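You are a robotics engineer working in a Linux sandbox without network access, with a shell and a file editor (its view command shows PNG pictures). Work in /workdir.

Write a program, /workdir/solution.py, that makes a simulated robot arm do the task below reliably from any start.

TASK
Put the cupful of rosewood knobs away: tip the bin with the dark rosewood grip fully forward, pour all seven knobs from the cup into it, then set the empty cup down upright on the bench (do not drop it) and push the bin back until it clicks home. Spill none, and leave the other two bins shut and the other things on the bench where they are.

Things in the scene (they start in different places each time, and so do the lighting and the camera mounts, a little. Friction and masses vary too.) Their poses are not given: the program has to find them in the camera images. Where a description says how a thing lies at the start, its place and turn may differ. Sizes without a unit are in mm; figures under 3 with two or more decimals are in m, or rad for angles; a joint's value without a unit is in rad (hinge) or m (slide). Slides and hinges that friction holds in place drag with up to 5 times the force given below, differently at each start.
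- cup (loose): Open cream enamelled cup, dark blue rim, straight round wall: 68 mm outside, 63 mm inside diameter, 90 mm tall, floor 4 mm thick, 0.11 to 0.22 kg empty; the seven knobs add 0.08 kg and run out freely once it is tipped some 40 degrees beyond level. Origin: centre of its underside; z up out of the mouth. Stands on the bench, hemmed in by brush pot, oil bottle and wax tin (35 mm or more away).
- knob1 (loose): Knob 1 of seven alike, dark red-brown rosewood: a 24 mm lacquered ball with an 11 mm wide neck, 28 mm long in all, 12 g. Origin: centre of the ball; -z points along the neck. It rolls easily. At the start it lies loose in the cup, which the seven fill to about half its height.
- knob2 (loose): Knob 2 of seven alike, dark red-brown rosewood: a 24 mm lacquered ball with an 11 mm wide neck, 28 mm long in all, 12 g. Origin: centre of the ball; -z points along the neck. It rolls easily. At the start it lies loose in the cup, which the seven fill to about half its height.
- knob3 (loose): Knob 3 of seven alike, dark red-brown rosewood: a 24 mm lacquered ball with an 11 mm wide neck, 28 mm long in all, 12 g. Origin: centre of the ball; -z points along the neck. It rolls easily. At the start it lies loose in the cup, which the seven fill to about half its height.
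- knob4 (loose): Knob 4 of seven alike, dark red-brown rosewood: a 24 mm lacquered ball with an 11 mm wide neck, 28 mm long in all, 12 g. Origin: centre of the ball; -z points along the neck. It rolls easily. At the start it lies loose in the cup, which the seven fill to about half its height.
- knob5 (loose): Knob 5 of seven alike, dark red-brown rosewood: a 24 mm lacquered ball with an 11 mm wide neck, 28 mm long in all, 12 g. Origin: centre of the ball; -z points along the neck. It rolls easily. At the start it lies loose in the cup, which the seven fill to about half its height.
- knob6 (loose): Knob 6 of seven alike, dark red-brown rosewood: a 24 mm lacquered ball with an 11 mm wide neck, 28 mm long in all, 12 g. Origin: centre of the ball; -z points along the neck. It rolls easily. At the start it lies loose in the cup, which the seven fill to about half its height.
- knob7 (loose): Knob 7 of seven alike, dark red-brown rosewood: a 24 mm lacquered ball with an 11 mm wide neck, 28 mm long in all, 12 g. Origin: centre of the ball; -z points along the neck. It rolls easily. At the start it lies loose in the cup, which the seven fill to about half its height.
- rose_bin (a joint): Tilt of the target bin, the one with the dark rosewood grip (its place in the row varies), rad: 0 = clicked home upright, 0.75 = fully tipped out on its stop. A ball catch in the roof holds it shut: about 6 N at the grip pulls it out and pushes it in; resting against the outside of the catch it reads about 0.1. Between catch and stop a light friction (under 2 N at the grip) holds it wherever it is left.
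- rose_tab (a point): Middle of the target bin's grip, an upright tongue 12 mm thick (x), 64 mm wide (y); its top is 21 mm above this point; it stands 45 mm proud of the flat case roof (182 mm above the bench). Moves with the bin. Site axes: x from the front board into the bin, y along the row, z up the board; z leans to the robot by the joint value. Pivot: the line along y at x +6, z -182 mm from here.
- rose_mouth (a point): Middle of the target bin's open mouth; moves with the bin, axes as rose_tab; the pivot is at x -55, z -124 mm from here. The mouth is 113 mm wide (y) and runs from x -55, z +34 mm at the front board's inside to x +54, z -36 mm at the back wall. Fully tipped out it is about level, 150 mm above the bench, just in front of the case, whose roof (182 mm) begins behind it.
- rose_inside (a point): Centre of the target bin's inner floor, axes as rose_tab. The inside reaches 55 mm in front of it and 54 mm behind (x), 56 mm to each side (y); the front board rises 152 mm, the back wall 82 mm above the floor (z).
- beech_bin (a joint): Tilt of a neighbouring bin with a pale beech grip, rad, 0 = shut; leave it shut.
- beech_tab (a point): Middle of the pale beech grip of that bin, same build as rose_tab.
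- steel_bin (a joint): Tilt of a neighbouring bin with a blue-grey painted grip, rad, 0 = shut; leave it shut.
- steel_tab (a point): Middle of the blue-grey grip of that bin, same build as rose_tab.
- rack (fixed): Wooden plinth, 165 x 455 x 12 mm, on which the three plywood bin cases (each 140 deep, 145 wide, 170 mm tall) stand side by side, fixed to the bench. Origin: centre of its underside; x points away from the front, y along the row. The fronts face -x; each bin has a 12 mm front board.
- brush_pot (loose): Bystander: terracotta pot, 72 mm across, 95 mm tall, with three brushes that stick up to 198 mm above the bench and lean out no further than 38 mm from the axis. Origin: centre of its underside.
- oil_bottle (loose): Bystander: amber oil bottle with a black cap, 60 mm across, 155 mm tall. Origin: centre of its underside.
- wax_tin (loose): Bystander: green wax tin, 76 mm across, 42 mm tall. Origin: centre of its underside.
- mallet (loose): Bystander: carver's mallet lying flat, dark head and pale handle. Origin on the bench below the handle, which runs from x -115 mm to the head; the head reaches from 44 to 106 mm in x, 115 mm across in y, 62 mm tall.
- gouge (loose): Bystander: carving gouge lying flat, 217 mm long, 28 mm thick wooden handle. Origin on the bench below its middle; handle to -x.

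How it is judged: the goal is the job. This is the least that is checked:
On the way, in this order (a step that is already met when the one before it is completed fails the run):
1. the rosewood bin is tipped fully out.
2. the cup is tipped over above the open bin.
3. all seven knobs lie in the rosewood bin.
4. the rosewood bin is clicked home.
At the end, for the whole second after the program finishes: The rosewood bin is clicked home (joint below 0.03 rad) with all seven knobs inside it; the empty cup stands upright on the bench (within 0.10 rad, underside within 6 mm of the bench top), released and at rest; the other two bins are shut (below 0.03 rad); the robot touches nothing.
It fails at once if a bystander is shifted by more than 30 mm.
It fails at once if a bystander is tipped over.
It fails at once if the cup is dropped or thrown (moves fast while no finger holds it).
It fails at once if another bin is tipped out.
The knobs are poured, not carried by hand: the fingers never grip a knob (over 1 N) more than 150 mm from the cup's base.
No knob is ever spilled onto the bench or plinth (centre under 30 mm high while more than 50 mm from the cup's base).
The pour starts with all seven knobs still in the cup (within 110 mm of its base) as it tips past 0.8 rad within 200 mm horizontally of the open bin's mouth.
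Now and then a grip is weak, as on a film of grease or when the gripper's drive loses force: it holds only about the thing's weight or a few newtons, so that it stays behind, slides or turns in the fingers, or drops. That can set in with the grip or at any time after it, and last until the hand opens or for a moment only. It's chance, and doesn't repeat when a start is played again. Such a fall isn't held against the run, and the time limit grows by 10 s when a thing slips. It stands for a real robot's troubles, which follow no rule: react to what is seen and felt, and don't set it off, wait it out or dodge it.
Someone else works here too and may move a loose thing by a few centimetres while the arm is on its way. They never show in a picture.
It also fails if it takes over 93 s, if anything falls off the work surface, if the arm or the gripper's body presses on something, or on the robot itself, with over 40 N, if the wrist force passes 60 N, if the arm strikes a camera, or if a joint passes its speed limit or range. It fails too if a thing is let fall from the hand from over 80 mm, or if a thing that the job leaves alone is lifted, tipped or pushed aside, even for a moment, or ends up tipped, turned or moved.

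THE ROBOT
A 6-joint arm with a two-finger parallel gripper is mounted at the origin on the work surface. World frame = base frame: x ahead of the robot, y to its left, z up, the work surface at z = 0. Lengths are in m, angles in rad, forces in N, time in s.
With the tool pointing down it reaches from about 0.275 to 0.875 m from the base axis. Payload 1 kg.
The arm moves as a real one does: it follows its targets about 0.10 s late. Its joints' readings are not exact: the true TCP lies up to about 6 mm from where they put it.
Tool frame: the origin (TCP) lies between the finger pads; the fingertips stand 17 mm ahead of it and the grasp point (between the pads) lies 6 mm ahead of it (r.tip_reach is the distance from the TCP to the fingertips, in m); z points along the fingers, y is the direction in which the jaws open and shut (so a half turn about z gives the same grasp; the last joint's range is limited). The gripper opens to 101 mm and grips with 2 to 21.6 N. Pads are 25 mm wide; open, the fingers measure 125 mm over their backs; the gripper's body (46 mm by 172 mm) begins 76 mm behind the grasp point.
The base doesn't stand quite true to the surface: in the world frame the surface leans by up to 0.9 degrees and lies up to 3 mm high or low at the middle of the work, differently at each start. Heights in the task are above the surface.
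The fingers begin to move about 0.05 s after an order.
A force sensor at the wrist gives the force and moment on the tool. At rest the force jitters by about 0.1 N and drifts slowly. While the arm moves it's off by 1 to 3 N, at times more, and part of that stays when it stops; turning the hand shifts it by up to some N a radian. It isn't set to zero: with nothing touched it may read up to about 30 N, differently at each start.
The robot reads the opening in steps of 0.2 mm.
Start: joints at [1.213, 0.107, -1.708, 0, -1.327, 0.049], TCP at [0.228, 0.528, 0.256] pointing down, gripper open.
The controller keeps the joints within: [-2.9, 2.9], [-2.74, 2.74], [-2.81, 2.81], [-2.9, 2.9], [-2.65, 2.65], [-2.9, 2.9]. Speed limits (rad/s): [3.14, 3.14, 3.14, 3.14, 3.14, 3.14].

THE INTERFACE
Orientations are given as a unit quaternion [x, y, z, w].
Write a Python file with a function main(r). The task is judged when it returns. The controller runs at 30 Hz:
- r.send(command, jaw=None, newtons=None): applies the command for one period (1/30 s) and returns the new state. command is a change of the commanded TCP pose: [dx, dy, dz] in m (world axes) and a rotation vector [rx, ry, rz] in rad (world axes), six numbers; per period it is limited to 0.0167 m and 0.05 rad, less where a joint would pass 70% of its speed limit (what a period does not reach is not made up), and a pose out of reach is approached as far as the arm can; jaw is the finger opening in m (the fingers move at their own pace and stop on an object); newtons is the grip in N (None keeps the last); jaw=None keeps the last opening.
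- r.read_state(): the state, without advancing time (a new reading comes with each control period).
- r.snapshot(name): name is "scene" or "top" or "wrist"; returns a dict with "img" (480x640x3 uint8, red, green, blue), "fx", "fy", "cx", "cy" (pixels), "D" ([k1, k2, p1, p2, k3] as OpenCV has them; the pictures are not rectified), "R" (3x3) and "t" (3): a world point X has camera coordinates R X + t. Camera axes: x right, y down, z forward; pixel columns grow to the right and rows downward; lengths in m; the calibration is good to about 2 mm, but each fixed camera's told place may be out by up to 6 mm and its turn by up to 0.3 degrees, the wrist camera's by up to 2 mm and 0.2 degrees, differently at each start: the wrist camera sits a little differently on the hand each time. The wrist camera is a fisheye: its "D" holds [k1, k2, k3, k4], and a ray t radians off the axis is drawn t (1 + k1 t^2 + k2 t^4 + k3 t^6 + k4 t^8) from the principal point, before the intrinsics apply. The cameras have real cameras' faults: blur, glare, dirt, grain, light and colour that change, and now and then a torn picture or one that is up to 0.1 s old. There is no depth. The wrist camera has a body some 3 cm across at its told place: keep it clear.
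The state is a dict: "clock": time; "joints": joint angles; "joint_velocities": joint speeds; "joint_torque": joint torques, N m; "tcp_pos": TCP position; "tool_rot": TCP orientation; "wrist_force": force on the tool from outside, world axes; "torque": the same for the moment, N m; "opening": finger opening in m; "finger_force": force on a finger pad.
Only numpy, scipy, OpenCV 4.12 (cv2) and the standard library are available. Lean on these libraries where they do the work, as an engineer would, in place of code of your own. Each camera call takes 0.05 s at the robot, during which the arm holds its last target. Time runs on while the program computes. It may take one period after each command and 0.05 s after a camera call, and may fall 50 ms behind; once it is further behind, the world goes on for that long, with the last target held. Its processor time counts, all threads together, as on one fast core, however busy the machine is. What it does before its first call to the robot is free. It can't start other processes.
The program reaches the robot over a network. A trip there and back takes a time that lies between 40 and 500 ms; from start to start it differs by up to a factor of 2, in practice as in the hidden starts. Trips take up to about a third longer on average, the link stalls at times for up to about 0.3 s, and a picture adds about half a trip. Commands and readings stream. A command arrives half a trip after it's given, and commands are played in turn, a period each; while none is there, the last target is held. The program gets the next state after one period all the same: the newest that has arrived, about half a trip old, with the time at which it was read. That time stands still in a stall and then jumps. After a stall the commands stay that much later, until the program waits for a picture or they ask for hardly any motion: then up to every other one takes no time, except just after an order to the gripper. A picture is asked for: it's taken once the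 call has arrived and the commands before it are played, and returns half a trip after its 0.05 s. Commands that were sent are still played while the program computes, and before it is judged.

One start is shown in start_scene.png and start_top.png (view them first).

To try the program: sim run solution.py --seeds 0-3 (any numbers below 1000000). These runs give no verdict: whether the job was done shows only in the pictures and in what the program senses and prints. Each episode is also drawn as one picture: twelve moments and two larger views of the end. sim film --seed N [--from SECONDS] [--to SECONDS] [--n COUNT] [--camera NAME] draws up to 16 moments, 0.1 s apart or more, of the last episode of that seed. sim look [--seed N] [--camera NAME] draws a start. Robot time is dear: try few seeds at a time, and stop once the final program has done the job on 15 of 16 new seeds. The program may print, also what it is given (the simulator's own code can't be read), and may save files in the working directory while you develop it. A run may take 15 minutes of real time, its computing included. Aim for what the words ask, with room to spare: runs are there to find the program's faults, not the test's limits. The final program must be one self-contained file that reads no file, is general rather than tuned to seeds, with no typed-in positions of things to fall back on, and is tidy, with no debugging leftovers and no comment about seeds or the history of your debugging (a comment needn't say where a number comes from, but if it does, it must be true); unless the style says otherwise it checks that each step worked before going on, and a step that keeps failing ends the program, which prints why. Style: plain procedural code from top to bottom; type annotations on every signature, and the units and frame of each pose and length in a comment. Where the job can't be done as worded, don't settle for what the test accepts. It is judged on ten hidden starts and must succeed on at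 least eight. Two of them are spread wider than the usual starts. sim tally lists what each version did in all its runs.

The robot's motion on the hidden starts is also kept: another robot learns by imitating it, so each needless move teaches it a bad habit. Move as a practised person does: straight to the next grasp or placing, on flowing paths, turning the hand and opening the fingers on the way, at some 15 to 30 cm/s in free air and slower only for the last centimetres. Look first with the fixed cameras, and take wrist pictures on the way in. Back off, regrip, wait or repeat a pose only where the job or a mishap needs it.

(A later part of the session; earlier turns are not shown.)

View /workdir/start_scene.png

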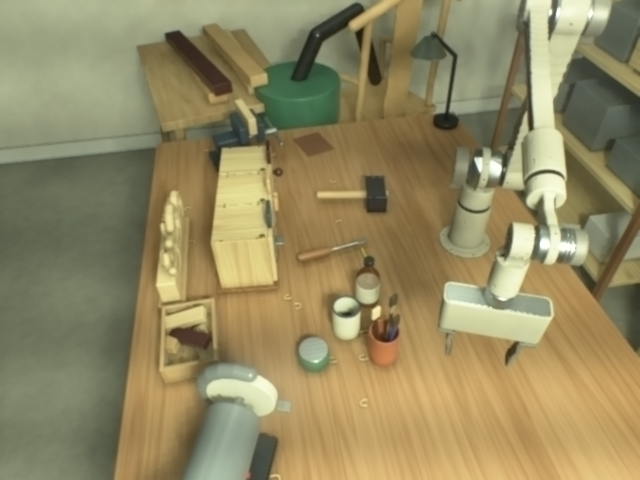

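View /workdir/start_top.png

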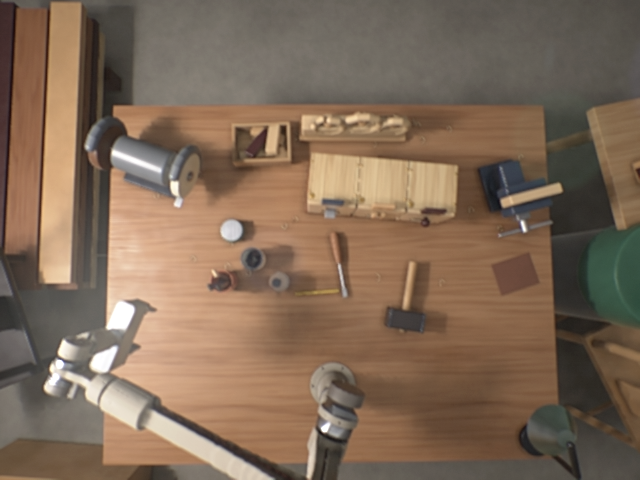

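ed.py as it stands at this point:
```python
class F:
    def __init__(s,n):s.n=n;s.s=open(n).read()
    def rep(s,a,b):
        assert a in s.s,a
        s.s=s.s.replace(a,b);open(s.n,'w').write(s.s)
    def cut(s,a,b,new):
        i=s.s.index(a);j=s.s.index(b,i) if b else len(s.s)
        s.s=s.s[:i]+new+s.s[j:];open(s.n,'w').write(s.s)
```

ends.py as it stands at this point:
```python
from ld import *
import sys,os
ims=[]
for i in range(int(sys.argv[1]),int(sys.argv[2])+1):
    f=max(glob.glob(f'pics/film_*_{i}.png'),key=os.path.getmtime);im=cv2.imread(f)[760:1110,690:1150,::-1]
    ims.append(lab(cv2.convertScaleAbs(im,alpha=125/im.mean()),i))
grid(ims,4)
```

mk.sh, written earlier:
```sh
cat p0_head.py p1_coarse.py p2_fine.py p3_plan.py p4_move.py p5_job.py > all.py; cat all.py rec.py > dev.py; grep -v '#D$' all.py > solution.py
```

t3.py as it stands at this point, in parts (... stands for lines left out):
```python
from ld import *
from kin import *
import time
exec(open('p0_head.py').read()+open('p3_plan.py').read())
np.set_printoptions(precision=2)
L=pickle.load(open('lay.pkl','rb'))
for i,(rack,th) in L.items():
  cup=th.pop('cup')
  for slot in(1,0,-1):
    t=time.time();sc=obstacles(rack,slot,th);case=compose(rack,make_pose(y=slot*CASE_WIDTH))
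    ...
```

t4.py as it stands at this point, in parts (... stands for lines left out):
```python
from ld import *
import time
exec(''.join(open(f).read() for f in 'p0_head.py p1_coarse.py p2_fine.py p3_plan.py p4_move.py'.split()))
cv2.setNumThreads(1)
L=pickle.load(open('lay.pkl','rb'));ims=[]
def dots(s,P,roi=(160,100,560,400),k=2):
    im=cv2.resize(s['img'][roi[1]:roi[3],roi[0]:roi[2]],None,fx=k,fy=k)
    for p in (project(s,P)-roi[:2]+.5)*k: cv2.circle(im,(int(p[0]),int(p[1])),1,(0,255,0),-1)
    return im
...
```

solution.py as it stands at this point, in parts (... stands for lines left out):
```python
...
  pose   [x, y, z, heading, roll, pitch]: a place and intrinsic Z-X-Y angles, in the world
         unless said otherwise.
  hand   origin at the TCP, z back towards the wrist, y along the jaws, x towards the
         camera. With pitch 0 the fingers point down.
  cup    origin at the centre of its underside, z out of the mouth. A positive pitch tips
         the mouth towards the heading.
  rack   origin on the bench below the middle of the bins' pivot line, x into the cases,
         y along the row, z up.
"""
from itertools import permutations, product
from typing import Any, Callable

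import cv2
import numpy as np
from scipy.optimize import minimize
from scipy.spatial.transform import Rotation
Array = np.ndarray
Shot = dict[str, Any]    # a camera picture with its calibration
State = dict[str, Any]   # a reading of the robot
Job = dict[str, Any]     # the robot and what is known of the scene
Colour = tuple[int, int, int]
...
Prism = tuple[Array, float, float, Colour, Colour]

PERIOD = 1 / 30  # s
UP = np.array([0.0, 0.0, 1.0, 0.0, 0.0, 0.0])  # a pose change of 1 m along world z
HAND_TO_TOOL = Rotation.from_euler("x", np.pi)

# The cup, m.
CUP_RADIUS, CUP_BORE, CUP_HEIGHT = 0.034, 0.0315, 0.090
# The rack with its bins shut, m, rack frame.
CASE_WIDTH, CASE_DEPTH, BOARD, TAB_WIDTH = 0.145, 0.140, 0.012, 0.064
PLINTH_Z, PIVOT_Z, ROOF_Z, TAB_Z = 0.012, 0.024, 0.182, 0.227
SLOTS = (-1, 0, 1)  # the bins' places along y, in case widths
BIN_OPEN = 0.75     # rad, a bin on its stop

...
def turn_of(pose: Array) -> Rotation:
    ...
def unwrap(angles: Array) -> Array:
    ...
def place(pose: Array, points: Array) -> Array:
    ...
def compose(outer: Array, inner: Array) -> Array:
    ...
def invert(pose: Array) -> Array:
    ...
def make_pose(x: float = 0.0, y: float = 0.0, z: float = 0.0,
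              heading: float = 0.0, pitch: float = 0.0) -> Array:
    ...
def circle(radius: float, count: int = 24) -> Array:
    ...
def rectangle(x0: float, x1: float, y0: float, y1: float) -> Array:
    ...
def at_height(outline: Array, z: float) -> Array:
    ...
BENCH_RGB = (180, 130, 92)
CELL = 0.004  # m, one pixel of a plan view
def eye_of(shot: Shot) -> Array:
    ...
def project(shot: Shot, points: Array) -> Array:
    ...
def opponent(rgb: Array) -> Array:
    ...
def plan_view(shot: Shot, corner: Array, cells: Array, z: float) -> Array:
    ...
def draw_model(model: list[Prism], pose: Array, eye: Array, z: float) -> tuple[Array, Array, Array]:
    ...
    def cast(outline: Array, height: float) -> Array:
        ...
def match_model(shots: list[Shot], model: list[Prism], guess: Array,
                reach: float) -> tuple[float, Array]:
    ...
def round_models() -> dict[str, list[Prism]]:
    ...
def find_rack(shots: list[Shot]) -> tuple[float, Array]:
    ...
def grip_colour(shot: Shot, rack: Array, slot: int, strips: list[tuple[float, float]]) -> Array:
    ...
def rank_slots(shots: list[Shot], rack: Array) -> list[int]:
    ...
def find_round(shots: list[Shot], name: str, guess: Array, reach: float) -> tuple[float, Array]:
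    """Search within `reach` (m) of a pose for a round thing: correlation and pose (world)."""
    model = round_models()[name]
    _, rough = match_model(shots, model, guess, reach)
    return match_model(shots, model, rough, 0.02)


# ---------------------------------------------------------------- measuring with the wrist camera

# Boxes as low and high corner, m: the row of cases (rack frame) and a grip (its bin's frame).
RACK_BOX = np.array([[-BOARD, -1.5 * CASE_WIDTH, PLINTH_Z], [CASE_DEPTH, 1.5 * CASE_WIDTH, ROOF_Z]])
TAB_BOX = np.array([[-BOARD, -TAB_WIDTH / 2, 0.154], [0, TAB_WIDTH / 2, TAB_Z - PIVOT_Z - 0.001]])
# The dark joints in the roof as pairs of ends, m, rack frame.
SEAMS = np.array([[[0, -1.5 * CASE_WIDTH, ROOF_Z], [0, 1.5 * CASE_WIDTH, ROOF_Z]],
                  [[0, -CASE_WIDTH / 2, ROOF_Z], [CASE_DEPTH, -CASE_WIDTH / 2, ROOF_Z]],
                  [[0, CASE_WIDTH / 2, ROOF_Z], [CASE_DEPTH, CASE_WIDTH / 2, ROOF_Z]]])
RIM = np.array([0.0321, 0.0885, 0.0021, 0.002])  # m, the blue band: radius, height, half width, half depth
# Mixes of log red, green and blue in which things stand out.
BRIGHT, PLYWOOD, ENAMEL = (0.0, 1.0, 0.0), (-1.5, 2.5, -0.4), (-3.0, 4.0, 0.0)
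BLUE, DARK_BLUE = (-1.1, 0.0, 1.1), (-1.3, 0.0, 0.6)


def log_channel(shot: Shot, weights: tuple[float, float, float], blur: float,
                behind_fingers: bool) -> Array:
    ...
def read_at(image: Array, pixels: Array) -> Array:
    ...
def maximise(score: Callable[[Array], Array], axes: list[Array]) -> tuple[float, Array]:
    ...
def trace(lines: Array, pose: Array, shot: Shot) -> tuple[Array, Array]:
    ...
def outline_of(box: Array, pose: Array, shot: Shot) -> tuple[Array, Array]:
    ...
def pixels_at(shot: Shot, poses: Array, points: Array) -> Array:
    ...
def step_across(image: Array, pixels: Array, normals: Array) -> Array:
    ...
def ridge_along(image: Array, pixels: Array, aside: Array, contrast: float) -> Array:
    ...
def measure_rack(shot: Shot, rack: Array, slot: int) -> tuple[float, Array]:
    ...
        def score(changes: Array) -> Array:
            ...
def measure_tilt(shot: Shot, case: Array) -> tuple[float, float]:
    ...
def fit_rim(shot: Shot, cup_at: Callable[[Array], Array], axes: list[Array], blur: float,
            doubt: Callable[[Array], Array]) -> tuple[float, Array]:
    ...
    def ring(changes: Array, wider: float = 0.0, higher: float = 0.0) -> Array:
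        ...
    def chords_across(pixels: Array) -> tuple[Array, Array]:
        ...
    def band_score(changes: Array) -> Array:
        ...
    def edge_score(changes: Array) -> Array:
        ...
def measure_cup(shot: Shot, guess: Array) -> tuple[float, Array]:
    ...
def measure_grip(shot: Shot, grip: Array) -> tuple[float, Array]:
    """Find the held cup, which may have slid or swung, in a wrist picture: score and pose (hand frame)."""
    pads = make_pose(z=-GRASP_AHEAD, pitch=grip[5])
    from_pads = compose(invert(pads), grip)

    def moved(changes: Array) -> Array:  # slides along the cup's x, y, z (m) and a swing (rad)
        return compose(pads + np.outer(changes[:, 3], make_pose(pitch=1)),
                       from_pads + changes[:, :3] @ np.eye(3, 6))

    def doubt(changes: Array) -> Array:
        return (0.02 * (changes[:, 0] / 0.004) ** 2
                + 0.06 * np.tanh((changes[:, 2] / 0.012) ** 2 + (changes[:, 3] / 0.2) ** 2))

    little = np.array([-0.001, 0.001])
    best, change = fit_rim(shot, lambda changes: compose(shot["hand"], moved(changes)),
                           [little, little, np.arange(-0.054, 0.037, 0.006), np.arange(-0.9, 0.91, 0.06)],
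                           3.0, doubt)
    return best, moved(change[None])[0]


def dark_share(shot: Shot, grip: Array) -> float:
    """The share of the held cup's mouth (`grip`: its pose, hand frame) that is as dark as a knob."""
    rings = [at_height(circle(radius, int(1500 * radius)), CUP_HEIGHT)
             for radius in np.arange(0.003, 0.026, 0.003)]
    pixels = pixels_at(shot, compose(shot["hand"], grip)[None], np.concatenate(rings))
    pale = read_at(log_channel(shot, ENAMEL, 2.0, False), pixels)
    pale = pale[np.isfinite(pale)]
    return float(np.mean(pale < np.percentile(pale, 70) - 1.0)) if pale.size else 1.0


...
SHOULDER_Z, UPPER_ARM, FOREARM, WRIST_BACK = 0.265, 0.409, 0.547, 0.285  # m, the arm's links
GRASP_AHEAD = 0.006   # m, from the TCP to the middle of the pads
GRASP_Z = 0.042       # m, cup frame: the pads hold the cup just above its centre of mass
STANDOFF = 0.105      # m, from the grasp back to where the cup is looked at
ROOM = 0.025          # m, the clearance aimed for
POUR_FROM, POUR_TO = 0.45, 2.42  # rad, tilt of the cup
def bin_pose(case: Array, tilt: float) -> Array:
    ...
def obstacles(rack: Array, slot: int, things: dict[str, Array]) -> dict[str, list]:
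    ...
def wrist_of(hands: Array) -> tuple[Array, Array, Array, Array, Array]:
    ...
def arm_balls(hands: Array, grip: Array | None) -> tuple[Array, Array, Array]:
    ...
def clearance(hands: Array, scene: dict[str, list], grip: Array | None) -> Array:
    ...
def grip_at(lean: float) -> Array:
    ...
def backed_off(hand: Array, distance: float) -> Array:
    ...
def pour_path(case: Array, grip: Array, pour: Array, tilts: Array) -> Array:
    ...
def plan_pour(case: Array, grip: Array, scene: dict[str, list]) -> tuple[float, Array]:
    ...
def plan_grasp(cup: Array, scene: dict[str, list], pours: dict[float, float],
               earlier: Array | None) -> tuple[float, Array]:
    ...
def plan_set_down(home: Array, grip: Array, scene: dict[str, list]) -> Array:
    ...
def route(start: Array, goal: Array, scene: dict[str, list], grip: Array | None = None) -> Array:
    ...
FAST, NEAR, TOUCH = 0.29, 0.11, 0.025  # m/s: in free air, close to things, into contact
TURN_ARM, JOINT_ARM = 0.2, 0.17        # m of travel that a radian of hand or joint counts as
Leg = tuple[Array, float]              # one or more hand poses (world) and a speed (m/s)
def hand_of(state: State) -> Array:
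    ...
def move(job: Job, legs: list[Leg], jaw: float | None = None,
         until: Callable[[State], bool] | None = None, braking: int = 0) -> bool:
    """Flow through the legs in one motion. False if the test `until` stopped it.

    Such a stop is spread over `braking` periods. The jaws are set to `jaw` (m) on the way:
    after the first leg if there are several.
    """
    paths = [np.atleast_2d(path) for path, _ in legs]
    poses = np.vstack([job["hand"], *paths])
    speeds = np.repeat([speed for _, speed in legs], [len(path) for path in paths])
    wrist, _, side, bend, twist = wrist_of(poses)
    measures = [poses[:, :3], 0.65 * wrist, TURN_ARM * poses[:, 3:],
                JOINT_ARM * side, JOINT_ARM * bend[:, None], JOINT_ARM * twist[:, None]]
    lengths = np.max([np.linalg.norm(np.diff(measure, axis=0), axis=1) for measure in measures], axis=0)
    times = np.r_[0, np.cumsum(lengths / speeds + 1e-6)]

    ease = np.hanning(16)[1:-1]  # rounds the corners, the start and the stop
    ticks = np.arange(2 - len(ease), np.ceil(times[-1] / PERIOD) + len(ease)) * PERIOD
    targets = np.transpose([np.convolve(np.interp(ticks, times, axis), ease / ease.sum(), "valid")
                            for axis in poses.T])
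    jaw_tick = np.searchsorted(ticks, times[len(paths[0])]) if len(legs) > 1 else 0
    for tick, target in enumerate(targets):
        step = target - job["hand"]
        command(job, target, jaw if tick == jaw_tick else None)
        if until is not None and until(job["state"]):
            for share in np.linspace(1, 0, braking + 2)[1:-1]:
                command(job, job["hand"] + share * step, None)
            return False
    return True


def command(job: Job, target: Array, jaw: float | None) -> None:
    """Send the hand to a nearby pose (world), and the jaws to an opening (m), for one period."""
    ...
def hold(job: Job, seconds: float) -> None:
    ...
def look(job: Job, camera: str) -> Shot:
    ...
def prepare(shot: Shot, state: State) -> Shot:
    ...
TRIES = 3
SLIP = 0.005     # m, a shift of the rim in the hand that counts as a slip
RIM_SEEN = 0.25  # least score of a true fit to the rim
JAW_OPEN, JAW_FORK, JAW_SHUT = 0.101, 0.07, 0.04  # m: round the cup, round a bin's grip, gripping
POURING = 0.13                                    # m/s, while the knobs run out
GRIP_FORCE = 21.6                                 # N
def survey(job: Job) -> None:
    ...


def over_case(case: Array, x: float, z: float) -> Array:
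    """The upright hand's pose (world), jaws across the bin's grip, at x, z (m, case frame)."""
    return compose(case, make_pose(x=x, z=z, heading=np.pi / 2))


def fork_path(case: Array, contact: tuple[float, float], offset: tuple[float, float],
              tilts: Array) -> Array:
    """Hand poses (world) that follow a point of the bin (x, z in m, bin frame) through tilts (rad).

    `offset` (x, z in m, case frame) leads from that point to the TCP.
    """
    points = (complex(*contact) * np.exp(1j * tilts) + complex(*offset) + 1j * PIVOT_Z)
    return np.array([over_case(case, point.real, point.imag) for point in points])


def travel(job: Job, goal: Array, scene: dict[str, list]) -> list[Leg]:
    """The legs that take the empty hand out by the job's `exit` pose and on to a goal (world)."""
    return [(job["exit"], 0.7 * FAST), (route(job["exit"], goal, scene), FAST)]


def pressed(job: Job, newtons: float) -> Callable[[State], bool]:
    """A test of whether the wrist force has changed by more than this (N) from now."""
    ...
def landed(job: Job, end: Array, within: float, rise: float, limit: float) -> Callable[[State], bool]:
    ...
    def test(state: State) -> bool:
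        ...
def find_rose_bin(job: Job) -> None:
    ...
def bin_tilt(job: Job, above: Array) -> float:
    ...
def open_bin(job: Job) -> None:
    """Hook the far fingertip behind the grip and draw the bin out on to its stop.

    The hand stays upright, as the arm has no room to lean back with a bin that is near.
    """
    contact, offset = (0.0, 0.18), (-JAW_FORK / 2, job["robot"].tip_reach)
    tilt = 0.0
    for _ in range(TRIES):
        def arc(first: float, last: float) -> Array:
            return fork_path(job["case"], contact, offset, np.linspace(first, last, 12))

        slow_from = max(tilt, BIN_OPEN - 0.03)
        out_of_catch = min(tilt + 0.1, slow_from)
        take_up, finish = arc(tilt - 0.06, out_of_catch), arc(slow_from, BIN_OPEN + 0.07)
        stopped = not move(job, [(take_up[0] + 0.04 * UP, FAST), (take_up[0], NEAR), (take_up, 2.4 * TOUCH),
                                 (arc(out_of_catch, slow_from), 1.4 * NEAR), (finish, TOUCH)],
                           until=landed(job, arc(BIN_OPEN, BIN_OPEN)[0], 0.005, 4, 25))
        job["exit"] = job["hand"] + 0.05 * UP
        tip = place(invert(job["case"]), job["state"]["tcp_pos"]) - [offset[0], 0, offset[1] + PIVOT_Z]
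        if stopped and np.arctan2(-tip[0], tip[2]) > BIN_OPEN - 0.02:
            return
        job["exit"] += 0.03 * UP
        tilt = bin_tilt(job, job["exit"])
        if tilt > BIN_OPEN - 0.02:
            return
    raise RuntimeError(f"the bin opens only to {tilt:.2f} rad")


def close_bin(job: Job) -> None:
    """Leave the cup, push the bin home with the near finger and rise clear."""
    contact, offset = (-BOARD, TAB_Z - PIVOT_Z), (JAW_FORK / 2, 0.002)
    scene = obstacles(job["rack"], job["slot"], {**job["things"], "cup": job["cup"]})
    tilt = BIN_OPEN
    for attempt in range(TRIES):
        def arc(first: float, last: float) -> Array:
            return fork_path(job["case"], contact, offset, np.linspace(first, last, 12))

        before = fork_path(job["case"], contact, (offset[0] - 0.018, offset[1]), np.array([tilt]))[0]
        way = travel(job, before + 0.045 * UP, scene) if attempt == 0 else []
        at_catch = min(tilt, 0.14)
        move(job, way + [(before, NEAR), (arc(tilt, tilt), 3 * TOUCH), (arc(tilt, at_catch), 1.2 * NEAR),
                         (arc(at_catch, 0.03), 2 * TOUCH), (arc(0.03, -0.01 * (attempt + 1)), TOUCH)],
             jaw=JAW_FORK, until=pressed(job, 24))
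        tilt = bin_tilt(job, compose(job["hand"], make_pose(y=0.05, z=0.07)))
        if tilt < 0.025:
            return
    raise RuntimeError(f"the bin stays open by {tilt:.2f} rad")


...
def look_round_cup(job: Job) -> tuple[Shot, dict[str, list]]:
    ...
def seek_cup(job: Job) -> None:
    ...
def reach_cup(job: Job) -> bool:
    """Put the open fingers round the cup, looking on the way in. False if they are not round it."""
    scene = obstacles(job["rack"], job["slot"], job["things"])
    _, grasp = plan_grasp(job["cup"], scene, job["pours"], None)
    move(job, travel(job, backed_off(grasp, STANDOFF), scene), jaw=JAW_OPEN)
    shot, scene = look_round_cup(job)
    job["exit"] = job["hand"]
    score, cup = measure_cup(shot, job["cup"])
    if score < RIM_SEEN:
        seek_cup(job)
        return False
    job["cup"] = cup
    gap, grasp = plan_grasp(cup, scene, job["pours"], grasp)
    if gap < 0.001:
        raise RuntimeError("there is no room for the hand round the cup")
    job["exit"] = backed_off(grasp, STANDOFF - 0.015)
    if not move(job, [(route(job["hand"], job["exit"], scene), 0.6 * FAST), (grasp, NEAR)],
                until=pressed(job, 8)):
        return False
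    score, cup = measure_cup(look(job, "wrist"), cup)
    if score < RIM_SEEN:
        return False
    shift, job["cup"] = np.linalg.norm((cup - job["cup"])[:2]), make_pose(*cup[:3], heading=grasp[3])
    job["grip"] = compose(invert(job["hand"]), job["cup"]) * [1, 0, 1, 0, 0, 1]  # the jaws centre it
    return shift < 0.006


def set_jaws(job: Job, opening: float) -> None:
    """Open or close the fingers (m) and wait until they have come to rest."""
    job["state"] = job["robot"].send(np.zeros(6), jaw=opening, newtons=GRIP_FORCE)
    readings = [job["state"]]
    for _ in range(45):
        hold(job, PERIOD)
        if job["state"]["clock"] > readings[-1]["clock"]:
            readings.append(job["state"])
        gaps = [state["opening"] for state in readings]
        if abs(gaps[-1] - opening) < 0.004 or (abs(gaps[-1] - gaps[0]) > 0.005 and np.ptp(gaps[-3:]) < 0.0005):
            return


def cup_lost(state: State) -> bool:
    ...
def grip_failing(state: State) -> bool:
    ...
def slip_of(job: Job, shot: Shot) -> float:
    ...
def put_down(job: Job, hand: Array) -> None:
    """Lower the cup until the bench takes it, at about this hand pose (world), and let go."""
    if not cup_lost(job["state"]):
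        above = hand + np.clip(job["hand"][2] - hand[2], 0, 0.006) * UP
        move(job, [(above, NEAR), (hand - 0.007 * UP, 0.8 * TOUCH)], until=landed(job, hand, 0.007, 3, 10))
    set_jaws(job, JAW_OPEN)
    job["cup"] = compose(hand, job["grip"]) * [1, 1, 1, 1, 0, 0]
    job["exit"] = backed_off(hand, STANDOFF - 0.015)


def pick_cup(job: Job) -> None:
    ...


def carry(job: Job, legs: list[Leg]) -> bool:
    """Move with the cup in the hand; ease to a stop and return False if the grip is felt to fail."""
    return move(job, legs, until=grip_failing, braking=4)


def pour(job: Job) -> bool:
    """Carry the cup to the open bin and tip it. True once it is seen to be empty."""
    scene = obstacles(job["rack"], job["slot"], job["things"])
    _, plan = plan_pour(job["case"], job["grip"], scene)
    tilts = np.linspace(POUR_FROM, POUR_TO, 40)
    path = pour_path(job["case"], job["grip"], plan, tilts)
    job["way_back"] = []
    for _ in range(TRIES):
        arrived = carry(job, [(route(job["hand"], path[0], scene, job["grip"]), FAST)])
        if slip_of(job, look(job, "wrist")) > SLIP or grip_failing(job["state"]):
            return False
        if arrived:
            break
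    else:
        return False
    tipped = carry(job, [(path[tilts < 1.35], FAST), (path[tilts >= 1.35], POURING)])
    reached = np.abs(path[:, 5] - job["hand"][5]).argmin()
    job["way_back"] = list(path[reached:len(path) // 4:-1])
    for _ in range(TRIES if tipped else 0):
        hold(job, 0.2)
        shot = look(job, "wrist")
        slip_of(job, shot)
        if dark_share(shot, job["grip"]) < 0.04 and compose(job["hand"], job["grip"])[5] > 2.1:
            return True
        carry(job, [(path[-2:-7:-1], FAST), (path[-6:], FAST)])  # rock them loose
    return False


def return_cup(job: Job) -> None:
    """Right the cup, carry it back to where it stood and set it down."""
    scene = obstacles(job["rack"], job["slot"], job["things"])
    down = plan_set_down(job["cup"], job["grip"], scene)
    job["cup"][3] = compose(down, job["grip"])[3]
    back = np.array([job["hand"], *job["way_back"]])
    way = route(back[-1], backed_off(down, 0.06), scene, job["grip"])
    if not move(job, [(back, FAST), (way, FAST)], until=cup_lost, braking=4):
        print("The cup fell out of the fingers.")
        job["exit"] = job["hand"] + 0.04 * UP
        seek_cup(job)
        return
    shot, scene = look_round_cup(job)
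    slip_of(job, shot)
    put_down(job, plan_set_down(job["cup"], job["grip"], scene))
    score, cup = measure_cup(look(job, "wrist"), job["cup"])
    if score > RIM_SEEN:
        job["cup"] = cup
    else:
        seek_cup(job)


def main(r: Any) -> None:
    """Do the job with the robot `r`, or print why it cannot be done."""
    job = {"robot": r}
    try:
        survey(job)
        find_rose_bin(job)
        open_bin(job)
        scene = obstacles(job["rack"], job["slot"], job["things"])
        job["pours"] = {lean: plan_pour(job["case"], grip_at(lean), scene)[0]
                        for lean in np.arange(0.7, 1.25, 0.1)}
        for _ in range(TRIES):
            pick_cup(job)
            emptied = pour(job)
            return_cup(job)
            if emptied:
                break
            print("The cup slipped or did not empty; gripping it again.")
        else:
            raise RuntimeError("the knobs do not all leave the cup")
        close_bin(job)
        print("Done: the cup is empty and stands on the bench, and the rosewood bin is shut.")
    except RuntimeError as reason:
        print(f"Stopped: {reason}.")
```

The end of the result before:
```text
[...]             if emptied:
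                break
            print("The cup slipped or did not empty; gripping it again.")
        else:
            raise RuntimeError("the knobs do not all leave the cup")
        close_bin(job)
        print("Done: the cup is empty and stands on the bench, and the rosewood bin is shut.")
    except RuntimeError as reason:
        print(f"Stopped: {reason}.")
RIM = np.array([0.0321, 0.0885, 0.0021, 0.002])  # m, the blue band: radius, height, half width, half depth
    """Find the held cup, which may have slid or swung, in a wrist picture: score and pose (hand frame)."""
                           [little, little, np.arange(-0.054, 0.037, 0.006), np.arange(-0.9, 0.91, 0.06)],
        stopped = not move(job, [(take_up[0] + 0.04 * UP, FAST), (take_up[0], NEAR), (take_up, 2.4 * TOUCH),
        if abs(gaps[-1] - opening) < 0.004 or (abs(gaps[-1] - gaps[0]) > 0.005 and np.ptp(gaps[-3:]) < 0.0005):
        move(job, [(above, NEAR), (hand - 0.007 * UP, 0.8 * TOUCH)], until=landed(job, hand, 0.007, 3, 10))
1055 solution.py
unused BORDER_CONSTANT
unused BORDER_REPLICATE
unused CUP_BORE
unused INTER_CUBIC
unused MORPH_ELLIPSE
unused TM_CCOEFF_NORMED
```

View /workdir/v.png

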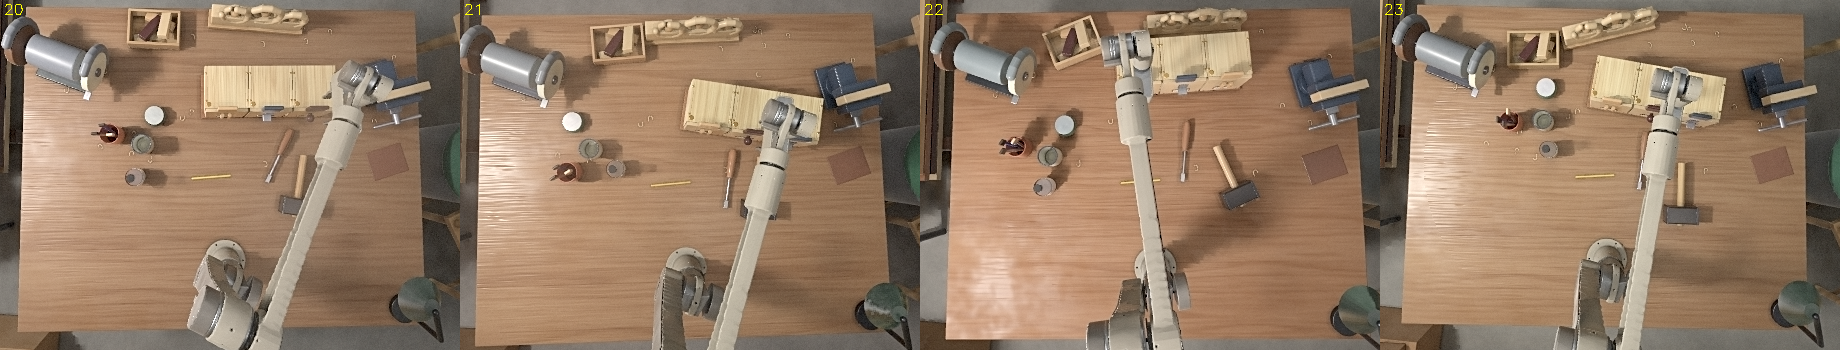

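```bash
cd /workdir; python3 - <<'E'
from ed import F
f=F('p0_head.py')
f.rep("CUP_RADIUS, CUP_BORE, CUP_HEIGHT = 0.034, 0.0315, 0.090","CUP_RADIUS, CUP_HEIGHT = 0.034, 0.090")
f.rep('''         y along the row, z up.
''','''         y along the row, z up. A case frame is the rack frame moved along y to one bin.
  bin    origin on a bin's pivot; it tilts with the bin.

The steps share one dict, `job`:
  robot, state       the interface and its newest reading
  hand               the hand pose (world) from which the next command starts
  exit, way_back     hand poses (world) by which to leave the last thing handled, and the pour
  rack, case, cup    poses (world); things: those of the cup's neighbours, by name
  slots, slot        the likely places of the rosewood bin in the row, and the true one
  grip               the held cup's pose (hand frame)
  pours              for each lean of the hand on the cup (rad), the merit of its pour (m)
''')
f=F('p2_fine.py')
f.rep("RIM = np.array([0.0321, 0.0885, 0.0021, 0.002])  # m, the blue band: radius, height, half width, half depth","# The blue band of the rim: radius, height, half width and half depth, m, cup frame.\nRIM = np.array([0.0321, 0.0885, 0.0021, 0.002])")
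f.rep("Find the held cup, which may have slid or swung, in a wrist picture: score and pose (hand frame).","Find the held cup, even if slid or swung, in a wrist picture: score and pose (hand frame).")
f.rep("""    best, change = fit_rim(shot, lambda changes: compose(shot["hand"], moved(changes)),
                           [little, little, np.arange(-0.054, 0.037, 0.006), np.arange(-0.9, 0.91, 0.06)],
                           3.0, doubt)""","""    axes = [little, little, np.arange(-0.054, 0.037, 0.006), np.arange(-0.9, 0.91, 0.06)]
    best, change = fit_rim(shot, lambda changes: compose(shot["hand"], moved(changes)), axes, 3.0, doubt)""")
f=F('p5_job.py')
f.cut("def fork_path(","def travel(",'''def fork_path(case: Array, contact: tuple[float, float], offset: tuple[float, float],
              first: float, last: float) -> Array:
    """Hand poses (world) that follow a point of the bin (x, z in m, bin frame) between two tilts (rad).

    `offset` (x, z in m, case frame) leads from that point to the TCP.
    """
    turned = complex(*contact) * np.exp(1j * np.linspace(first, last, 12))
    return np.array([over_case(case, point.real + offset[0], point.imag + offset[1] + PIVOT_Z)
                     for point in turned])


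''')
f.cut("    tilt = 0.0\n    for _ in","        job[\"exit\"] = job[\"hand\"] + 0.05",'''    arc = partial(fork_path, job["case"], contact, offset)
    tilt = 0.0
    for _ in range(TRIES):
        slow_from = max(tilt, BIN_OPEN - 0.03)
        out_of_catch = min(tilt + 0.1, slow_from)
        take_up = arc(tilt - 0.06, out_of_catch)
        legs = [(take_up[0] + 0.04 * UP, FAST), (take_up[0], NEAR), (take_up, 2.4 * TOUCH),
                (arc(out_of_catch, slow_from), 1.4 * NEAR), (arc(slow_from, BIN_OPEN + 0.07), TOUCH)]
        stopped = not move(job, legs, until=landed(job, arc(0, BIN_OPEN)[-1], 0.005, 4, 25))
''')
f.cut("    tilt = BIN_OPEN\n","        way = travel(job, before",'''    arc = partial(fork_path, job["case"], contact, offset)
    tilt = BIN_OPEN
    for attempt in range(TRIES):
        before = compose(arc(tilt, tilt)[0], make_pose(y=0.018))  # the hand's y points out of the case
''')
F('p0_head.py').rep("from itertools","from functools import partial\nfrom itertools")
f.rep("""        if abs(gaps[-1] - opening) < 0.004 or (abs(gaps[-1] - gaps[0]) > 0.005 and np.ptp(gaps[-3:]) < 0.0005):""","""        blocked = abs(gaps[-1] - gaps[0]) > 0.005 and np.ptp(gaps[-3:]) < 0.0005
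        if blocked or abs(gaps[-1] - opening) < 0.004:""")
f.rep("0.8 * TOUCH)], until=landed","0.8 * TOUCH)],\n             until=landed")
f.rep('''def pour(job: Job) -> bool:
    """Carry the cup to the open bin and tip it. True once it is seen to be empty."""''','''def pour(job: Job) -> tuple[bool, bool]:
    """Carry the cup to the open bin and tip it: whether it went right over, and was seen empty."""''')
f.rep("""            return False
        if arrived:
            break
    else:
        return False
""","""            return False, False
        if arrived:
            break
    else:
        return False, False
""")
f.cut("        slip_of(job, shot)\n        print(\"dark\"","def return_cup",'''        slip = slip_of(job, shot)
        if np.isfinite(slip) and looks_empty(shot, job["grip"]):
            return True, True
        if slip > 3 * SLIP:
            break
        carry(job, [(path[-2:-7:-1], FAST), (path[-6:], FAST)])  # rock jammed knobs loose
    return tipped, False


''')
f.rep('''def return_cup(job: Job) -> None:
    """Right the cup, carry it back to where it stood and set it down."""''','''def return_cup(job: Job) -> bool:
    """Right the cup, carry it back to where it stood and set it down. True if it was seen empty."""''')
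f.rep("        seek_cup(job)\n        return\n","        seek_cup(job)\n        return False\n")
f.cut("    slip_of(job, shot)\n    print(\"dark\"","    put_down(job, plan_set_down",'''    empty = np.isfinite(slip_of(job, shot)) and looks_empty(shot, job["grip"])
''')
f.rep("    else:\n        seek_cup(job)\n","    else:\n        seek_cup(job)\n    return empty\n")
f.rep("""            emptied = pour(job)
            return_cup(job)
            if emptied:""","""            tipped, empty_over_bin = pour(job)
            empty_on_return = return_cup(job)
            if tipped and (empty_over_bin or empty_on_return):""")
f=F('p2_fine.py')
f.cut("def dark_share(","    rings =",'''def looks_empty(shot: Shot, grip: Array) -> bool:
    """Whether nothing as dark as a knob shows in the held cup (`grip`: its pose, hand frame)."""
''')
f.cut("    return float(np.mean(pale","\n\n","    return bool(pale.size and np.mean(pale < np.percentile(pale, 70) - 1.0) < 0.04)")
E
sh mk.sh; grep -n "dark_share\|#D" solution.py; python3 -c "import solution"; md5sum solution.py; sim run solution.py --seeds 100-107 | grep -v drawn | cut -c1-170
```

```text
478a2cfeca62816d929d3167dda70cd7  solution.py
seed 100: ran (28.75 s, 1.31 s of it while the program computed)
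  peaks (forces smoothed over 0.04 s; joint_speed as a share of its limit): {'wrist_N': 10.95, 'joint_speed': 0.49}
  printed:
    Done: the cup is empty and stands on the bench, and the rosewood bin is shut.
seed 101: ran (31.37 s, 1.31 s of it while the program computed)
  peaks (forces smoothed over 0.04 s; joint_speed as a share of its limit): {'wrist_N': 10.34, 'joint_speed': 0.42}
  printed:
    Done: the cup is empty and stands on the bench, and the rosewood bin is shut.
seed 102: ran (32.96 s, 1.25 s of it while the program computed)
  peaks (forces smoothed over 0.04 s; joint_speed as a share of its limit): {'wrist_N': 9.66, 'joint_speed': 0.44}
  printed:
    Done: the cup is empty and stands on the bench, and the rosewood bin is shut.
seed 103: ran (36.35 s, 1.46 s of it while the program computed)
  peaks (forces smoothed over 0.04 s; joint_speed as a share of its limit): {'wrist_N': 9.38, 'joint_speed': 0.43}
  printed:
    The cup slipped as it was lifted; gripping it again.
    Done: the cup is empty and stands on the bench, and the rosewood bin is shut.
seed 104: ran (30.27 s, 1.33 s of it while the program computed)
  peaks (forces smoothed over 0.04 s; joint_speed as a share of its limit): {'wrist_N': 13.94, 'joint_speed': 0.43}
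  printed:
    Done: the cup is empty and stands on the bench, and the rosewood bin is shut.
seed 105: ran (30.76 s, 1.27 s of it while the program computed)
  peaks (forces smoothed over 0.04 s; joint_speed as a share of its limit): {'wrist_N': 10.48, 'joint_speed': 0.43}
  printed:
    Done: the cup is empty and stands on the bench, and the rosewood bin is shut.
seed 106: ran (31.06 s, 1.17 s of it while the program computed)
  peaks (forces smoothed over 0.04 s; joint_speed as a share of its limit): {'wrist_N': 11.63, 'joint_speed': 0.44}
  printed:
    Done: the cup is empty and stands on the bench, and the rosewood bin is shut.
seed 107: ran (32.42 s, 1.32 s of it while the program computed)
  peaks (forces smoothed over 0.04 s; joint_speed as a share of its limit): {'wrist_N': 12.42, 'joint_speed': 0.44}
  printed:
    Done: the cup is empty and stands on the bench, and the rosewood bin is shut.
8 run
```

```bash
cd /workdir; sim film --seed 103 --from 10.5 --to 15 --n 16 --camera wrist; cp $(ls -t pics/* | head -1) v2.png; sim run solution.py --seeds 108-115 | grep -vE "drawn|printed" | cut -c1-170; python3 ends.py 100 115
```

View /workdir/v2.png

View /workdir/v.png

```text
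picture: /workdir/pics/part_2_103.png
seed 108: ran (33.38 s, 1.34 s of it while the program computed)
  peaks (forces smoothed over 0.04 s; joint_speed as a share of its limit): {'wrist_N': 9.03, 'joint_speed': 0.44}
    Done: the cup is empty and stands on the bench, and the rosewood bin is shut.
seed 109: ran (34.63 s, 1.31 s of it while the program computed)
  peaks (forces smoothed over 0.04 s; joint_speed as a share of its limit): {'wrist_N': 11.36, 'joint_speed': 0.42}
    Done: the cup is empty and stands on the bench, and the rosewood bin is shut.
seed 110: ran (37.97 s, 1.36 s of it while the program computed)
  peaks (forces smoothed over 0.04 s; joint_speed as a share of its limit): {'wrist_N': 9.48, 'joint_speed': 0.51}
    Done: the cup is empty and stands on the bench, and the rosewood bin is shut.
seed 111: ran (31.13 s, 1.38 s of it while the program computed)
  peaks (forces smoothed over 0.04 s; joint_speed as a share of its limit): {'wrist_N': 12.81, 'joint_speed': 0.44}
    Done: the cup is empty and stands on the bench, and the rosewood bin is shut.
seed 112: ran (29.82 s, 1.27 s of it while the program computed)
  peaks (forces smoothed over 0.04 s; joint_speed as a share of its limit): {'wrist_N': 11.49, 'joint_speed': 0.42}
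    Done: the cup is empty and stands on the bench, and the rosewood bin is shut.
seed 113: ran (31.38 s, 1.35 s of it while the program computed)
  peaks (forces smoothed over 0.04 s; joint_speed as a share of its limit): {'wrist_N': 10.04, 'joint_speed': 0.44}
    Done: the cup is empty and stands on the bench, and the rosewood bin is shut.
seed 114: ran (13.57 s, 0.75 s of it while the program computed)
  peaks (forces smoothed over 0.04 s; joint_speed as a share of its limit): {'wrist_N': 25.01, 'joint_speed': 0.41}
    Stopped: the rosewood grip is not to be seen.
seed 115: ran (35.91 s, 1.22 s of it while the program computed)
  peaks (forces smoothed over 0.04 s; joint_speed as a share of its limit): {'wrist_N': 13.26, 'joint_speed': 0.48}
    Done: the cup is empty and stands on the bench, and the rosewood bin is shut.
8 run
```

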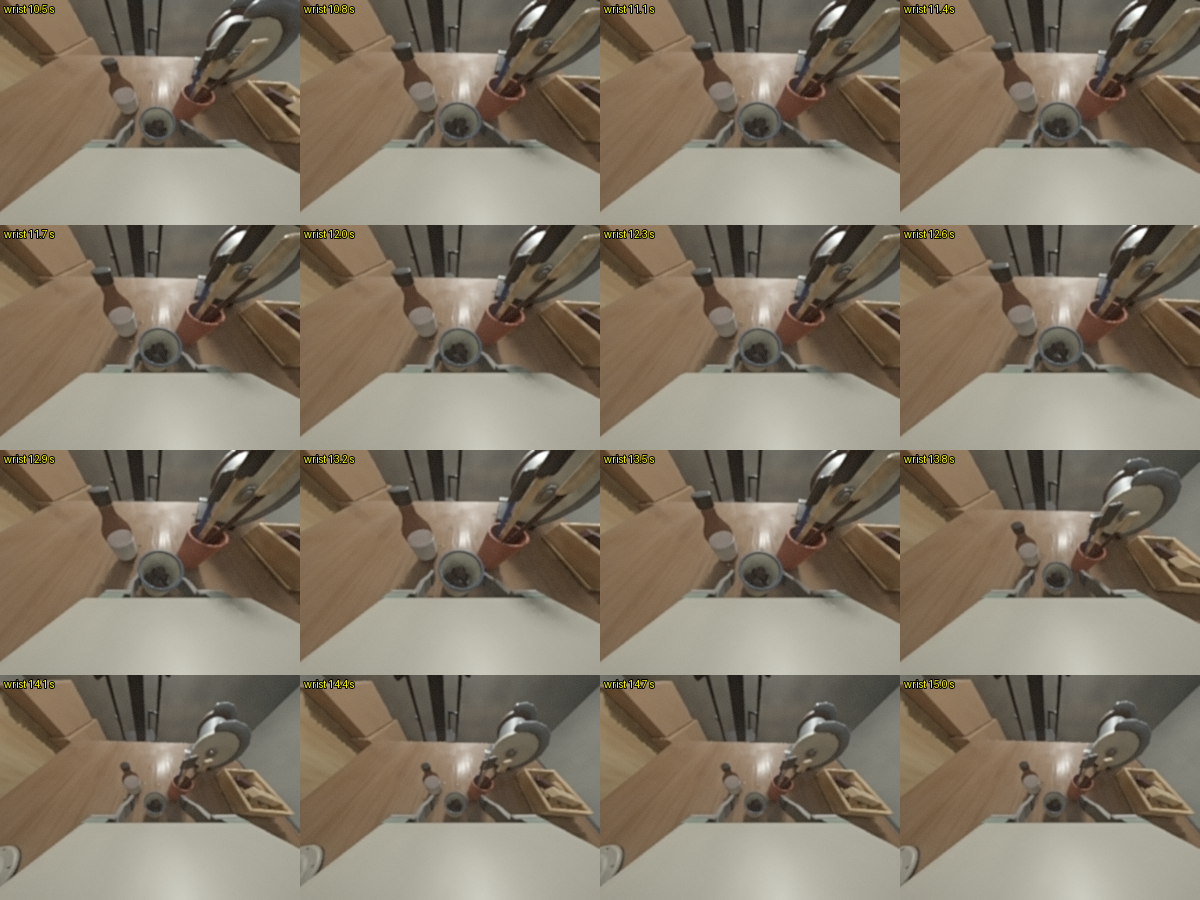

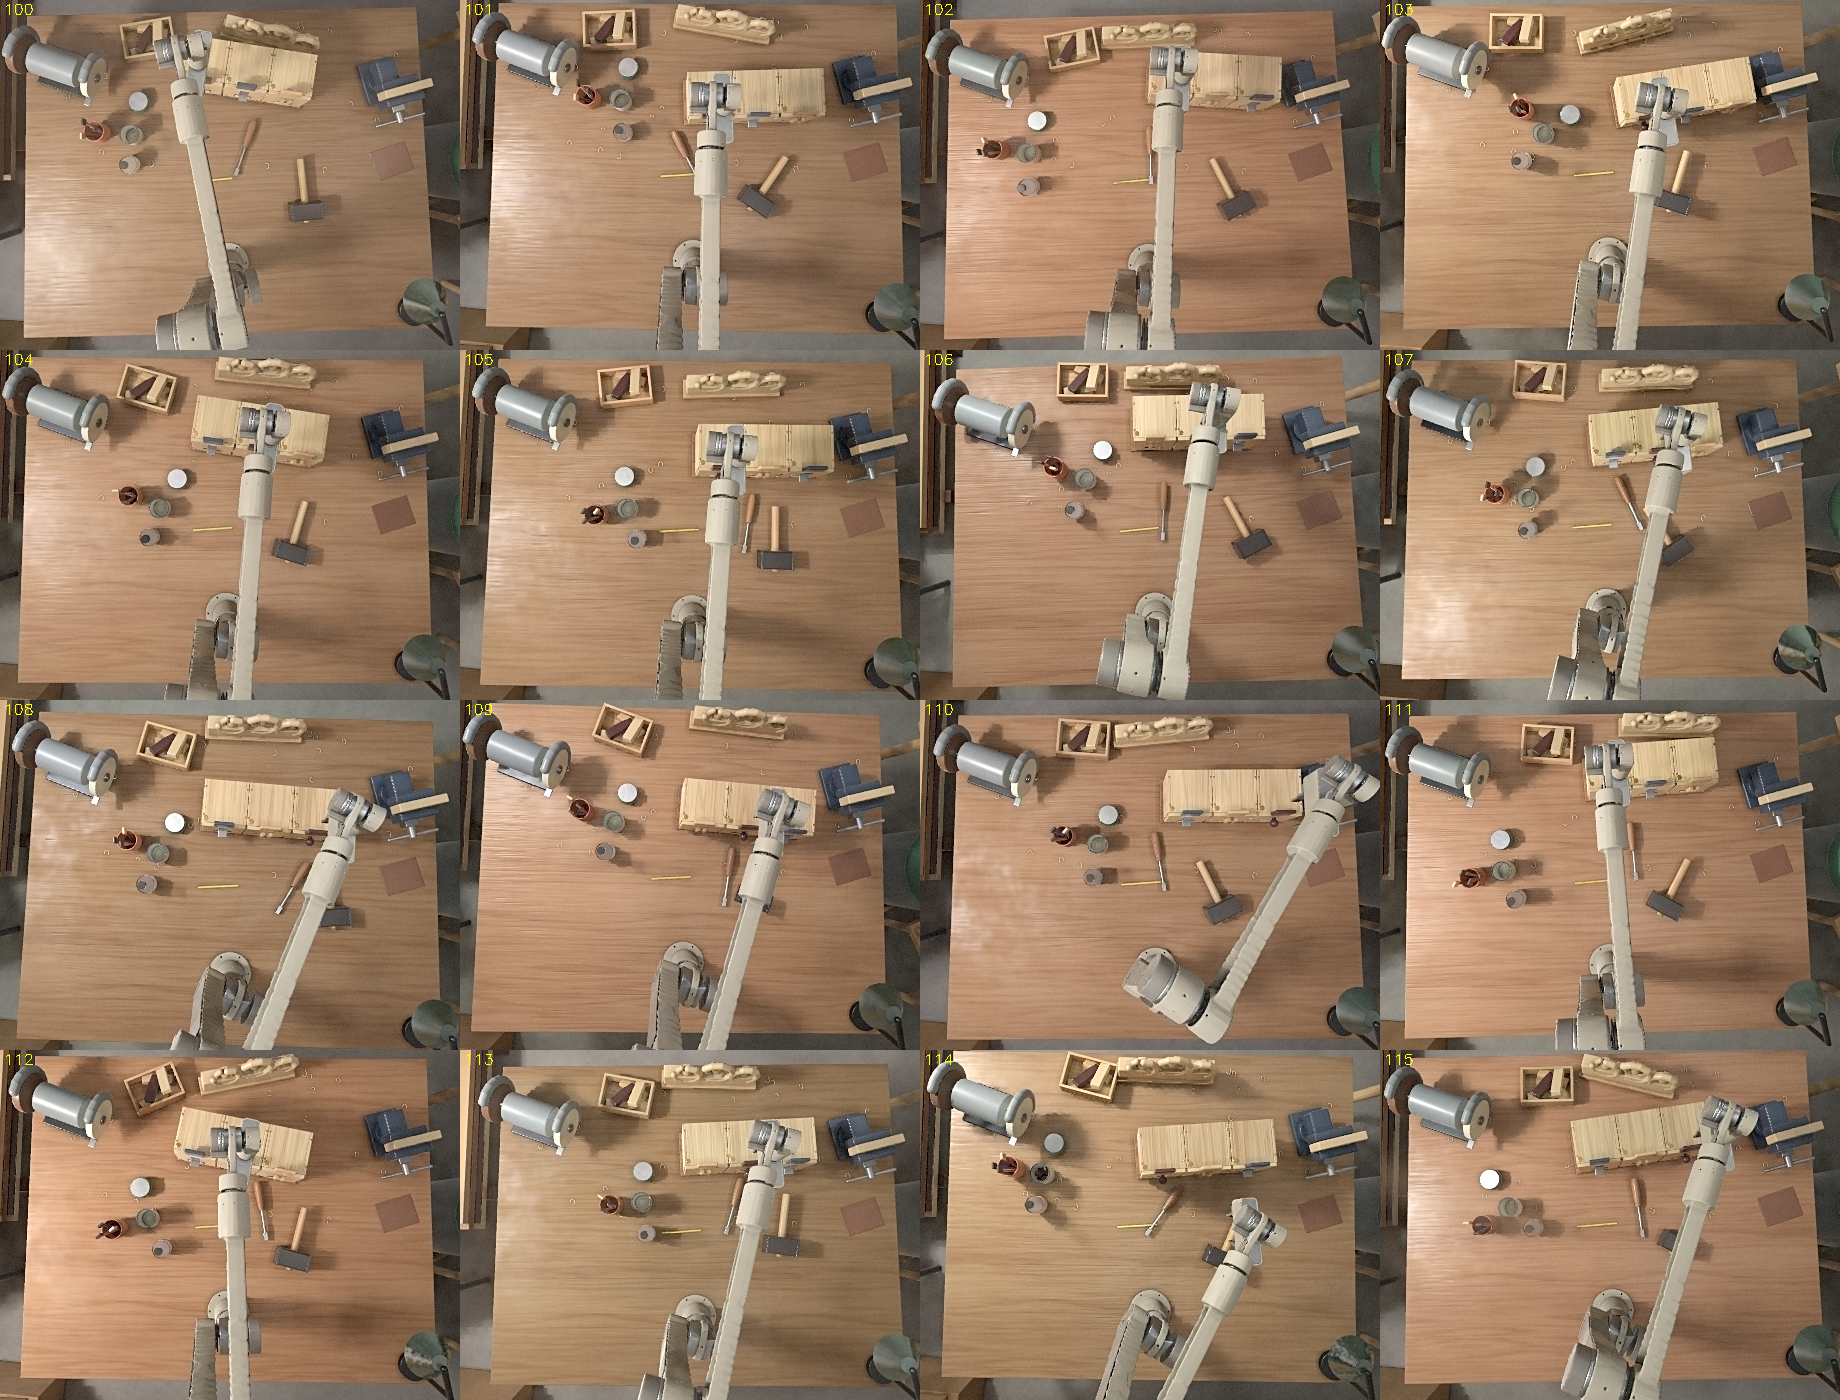

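```bash
cd /workdir; sim film --seed 114 --from 3 --to 12 --n 16 --camera wrist; cp $(ls -t pics/* | head -1) v.png; sim look --seed 114 --camera top; cp $(ls -t pics/* | head -1) v2.png; md5sum solution.py; sim tally | tail -8
```

View /workdir/v.png

View /workdir/v2.png

```text
picture: /workdir/pics/part_3_114.png
picture: /workdir/pics/look_2.png
478a2cfeca62816d929d3167dda70cd7  solution.py
version 5, dev.py: 2 runs, on seeds 4-5; peak wrist force 11 N, highest fall 104 mm, largest shift of a thing to be left alone 0 mm
version 6, dev.py: 6 runs, on seeds 3-8; peak wrist force 38 N, highest fall 169 mm, largest shift of a thing to be left alone 0 mm
version 7, dev.py: 12 runs, on seeds 8-19; peak wrist force 13 N, highest fall 102 mm, largest shift of a thing to be left alone 0 mm
version 8, f.py: 1 runs, on seeds 20; peak wrist force 11 N, highest fall 117 mm, largest shift of a thing to be left alone 0 mm
version 9, f.py: 1 runs, on seeds 21; peak wrist force 10 N, highest fall 114 mm, largest shift of a thing to be left alone 0 mm
version 10, f.py: 1 runs, on seeds 22; peak wrist force 10 N, highest fall 94 mm, largest shift of a thing to be left alone 0 mm
version 11, f.py: 1 runs, on seeds 23; peak wrist force 10 N, highest fall 99 mm, largest shift of a thing to be left alone 0 mm
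version 12, solution.py as it stands: 16 runs, on seeds 100-115; peak wrist force 25 N, highest fall 133 mm, largest shift of a thing to be left alone 0 mm
```

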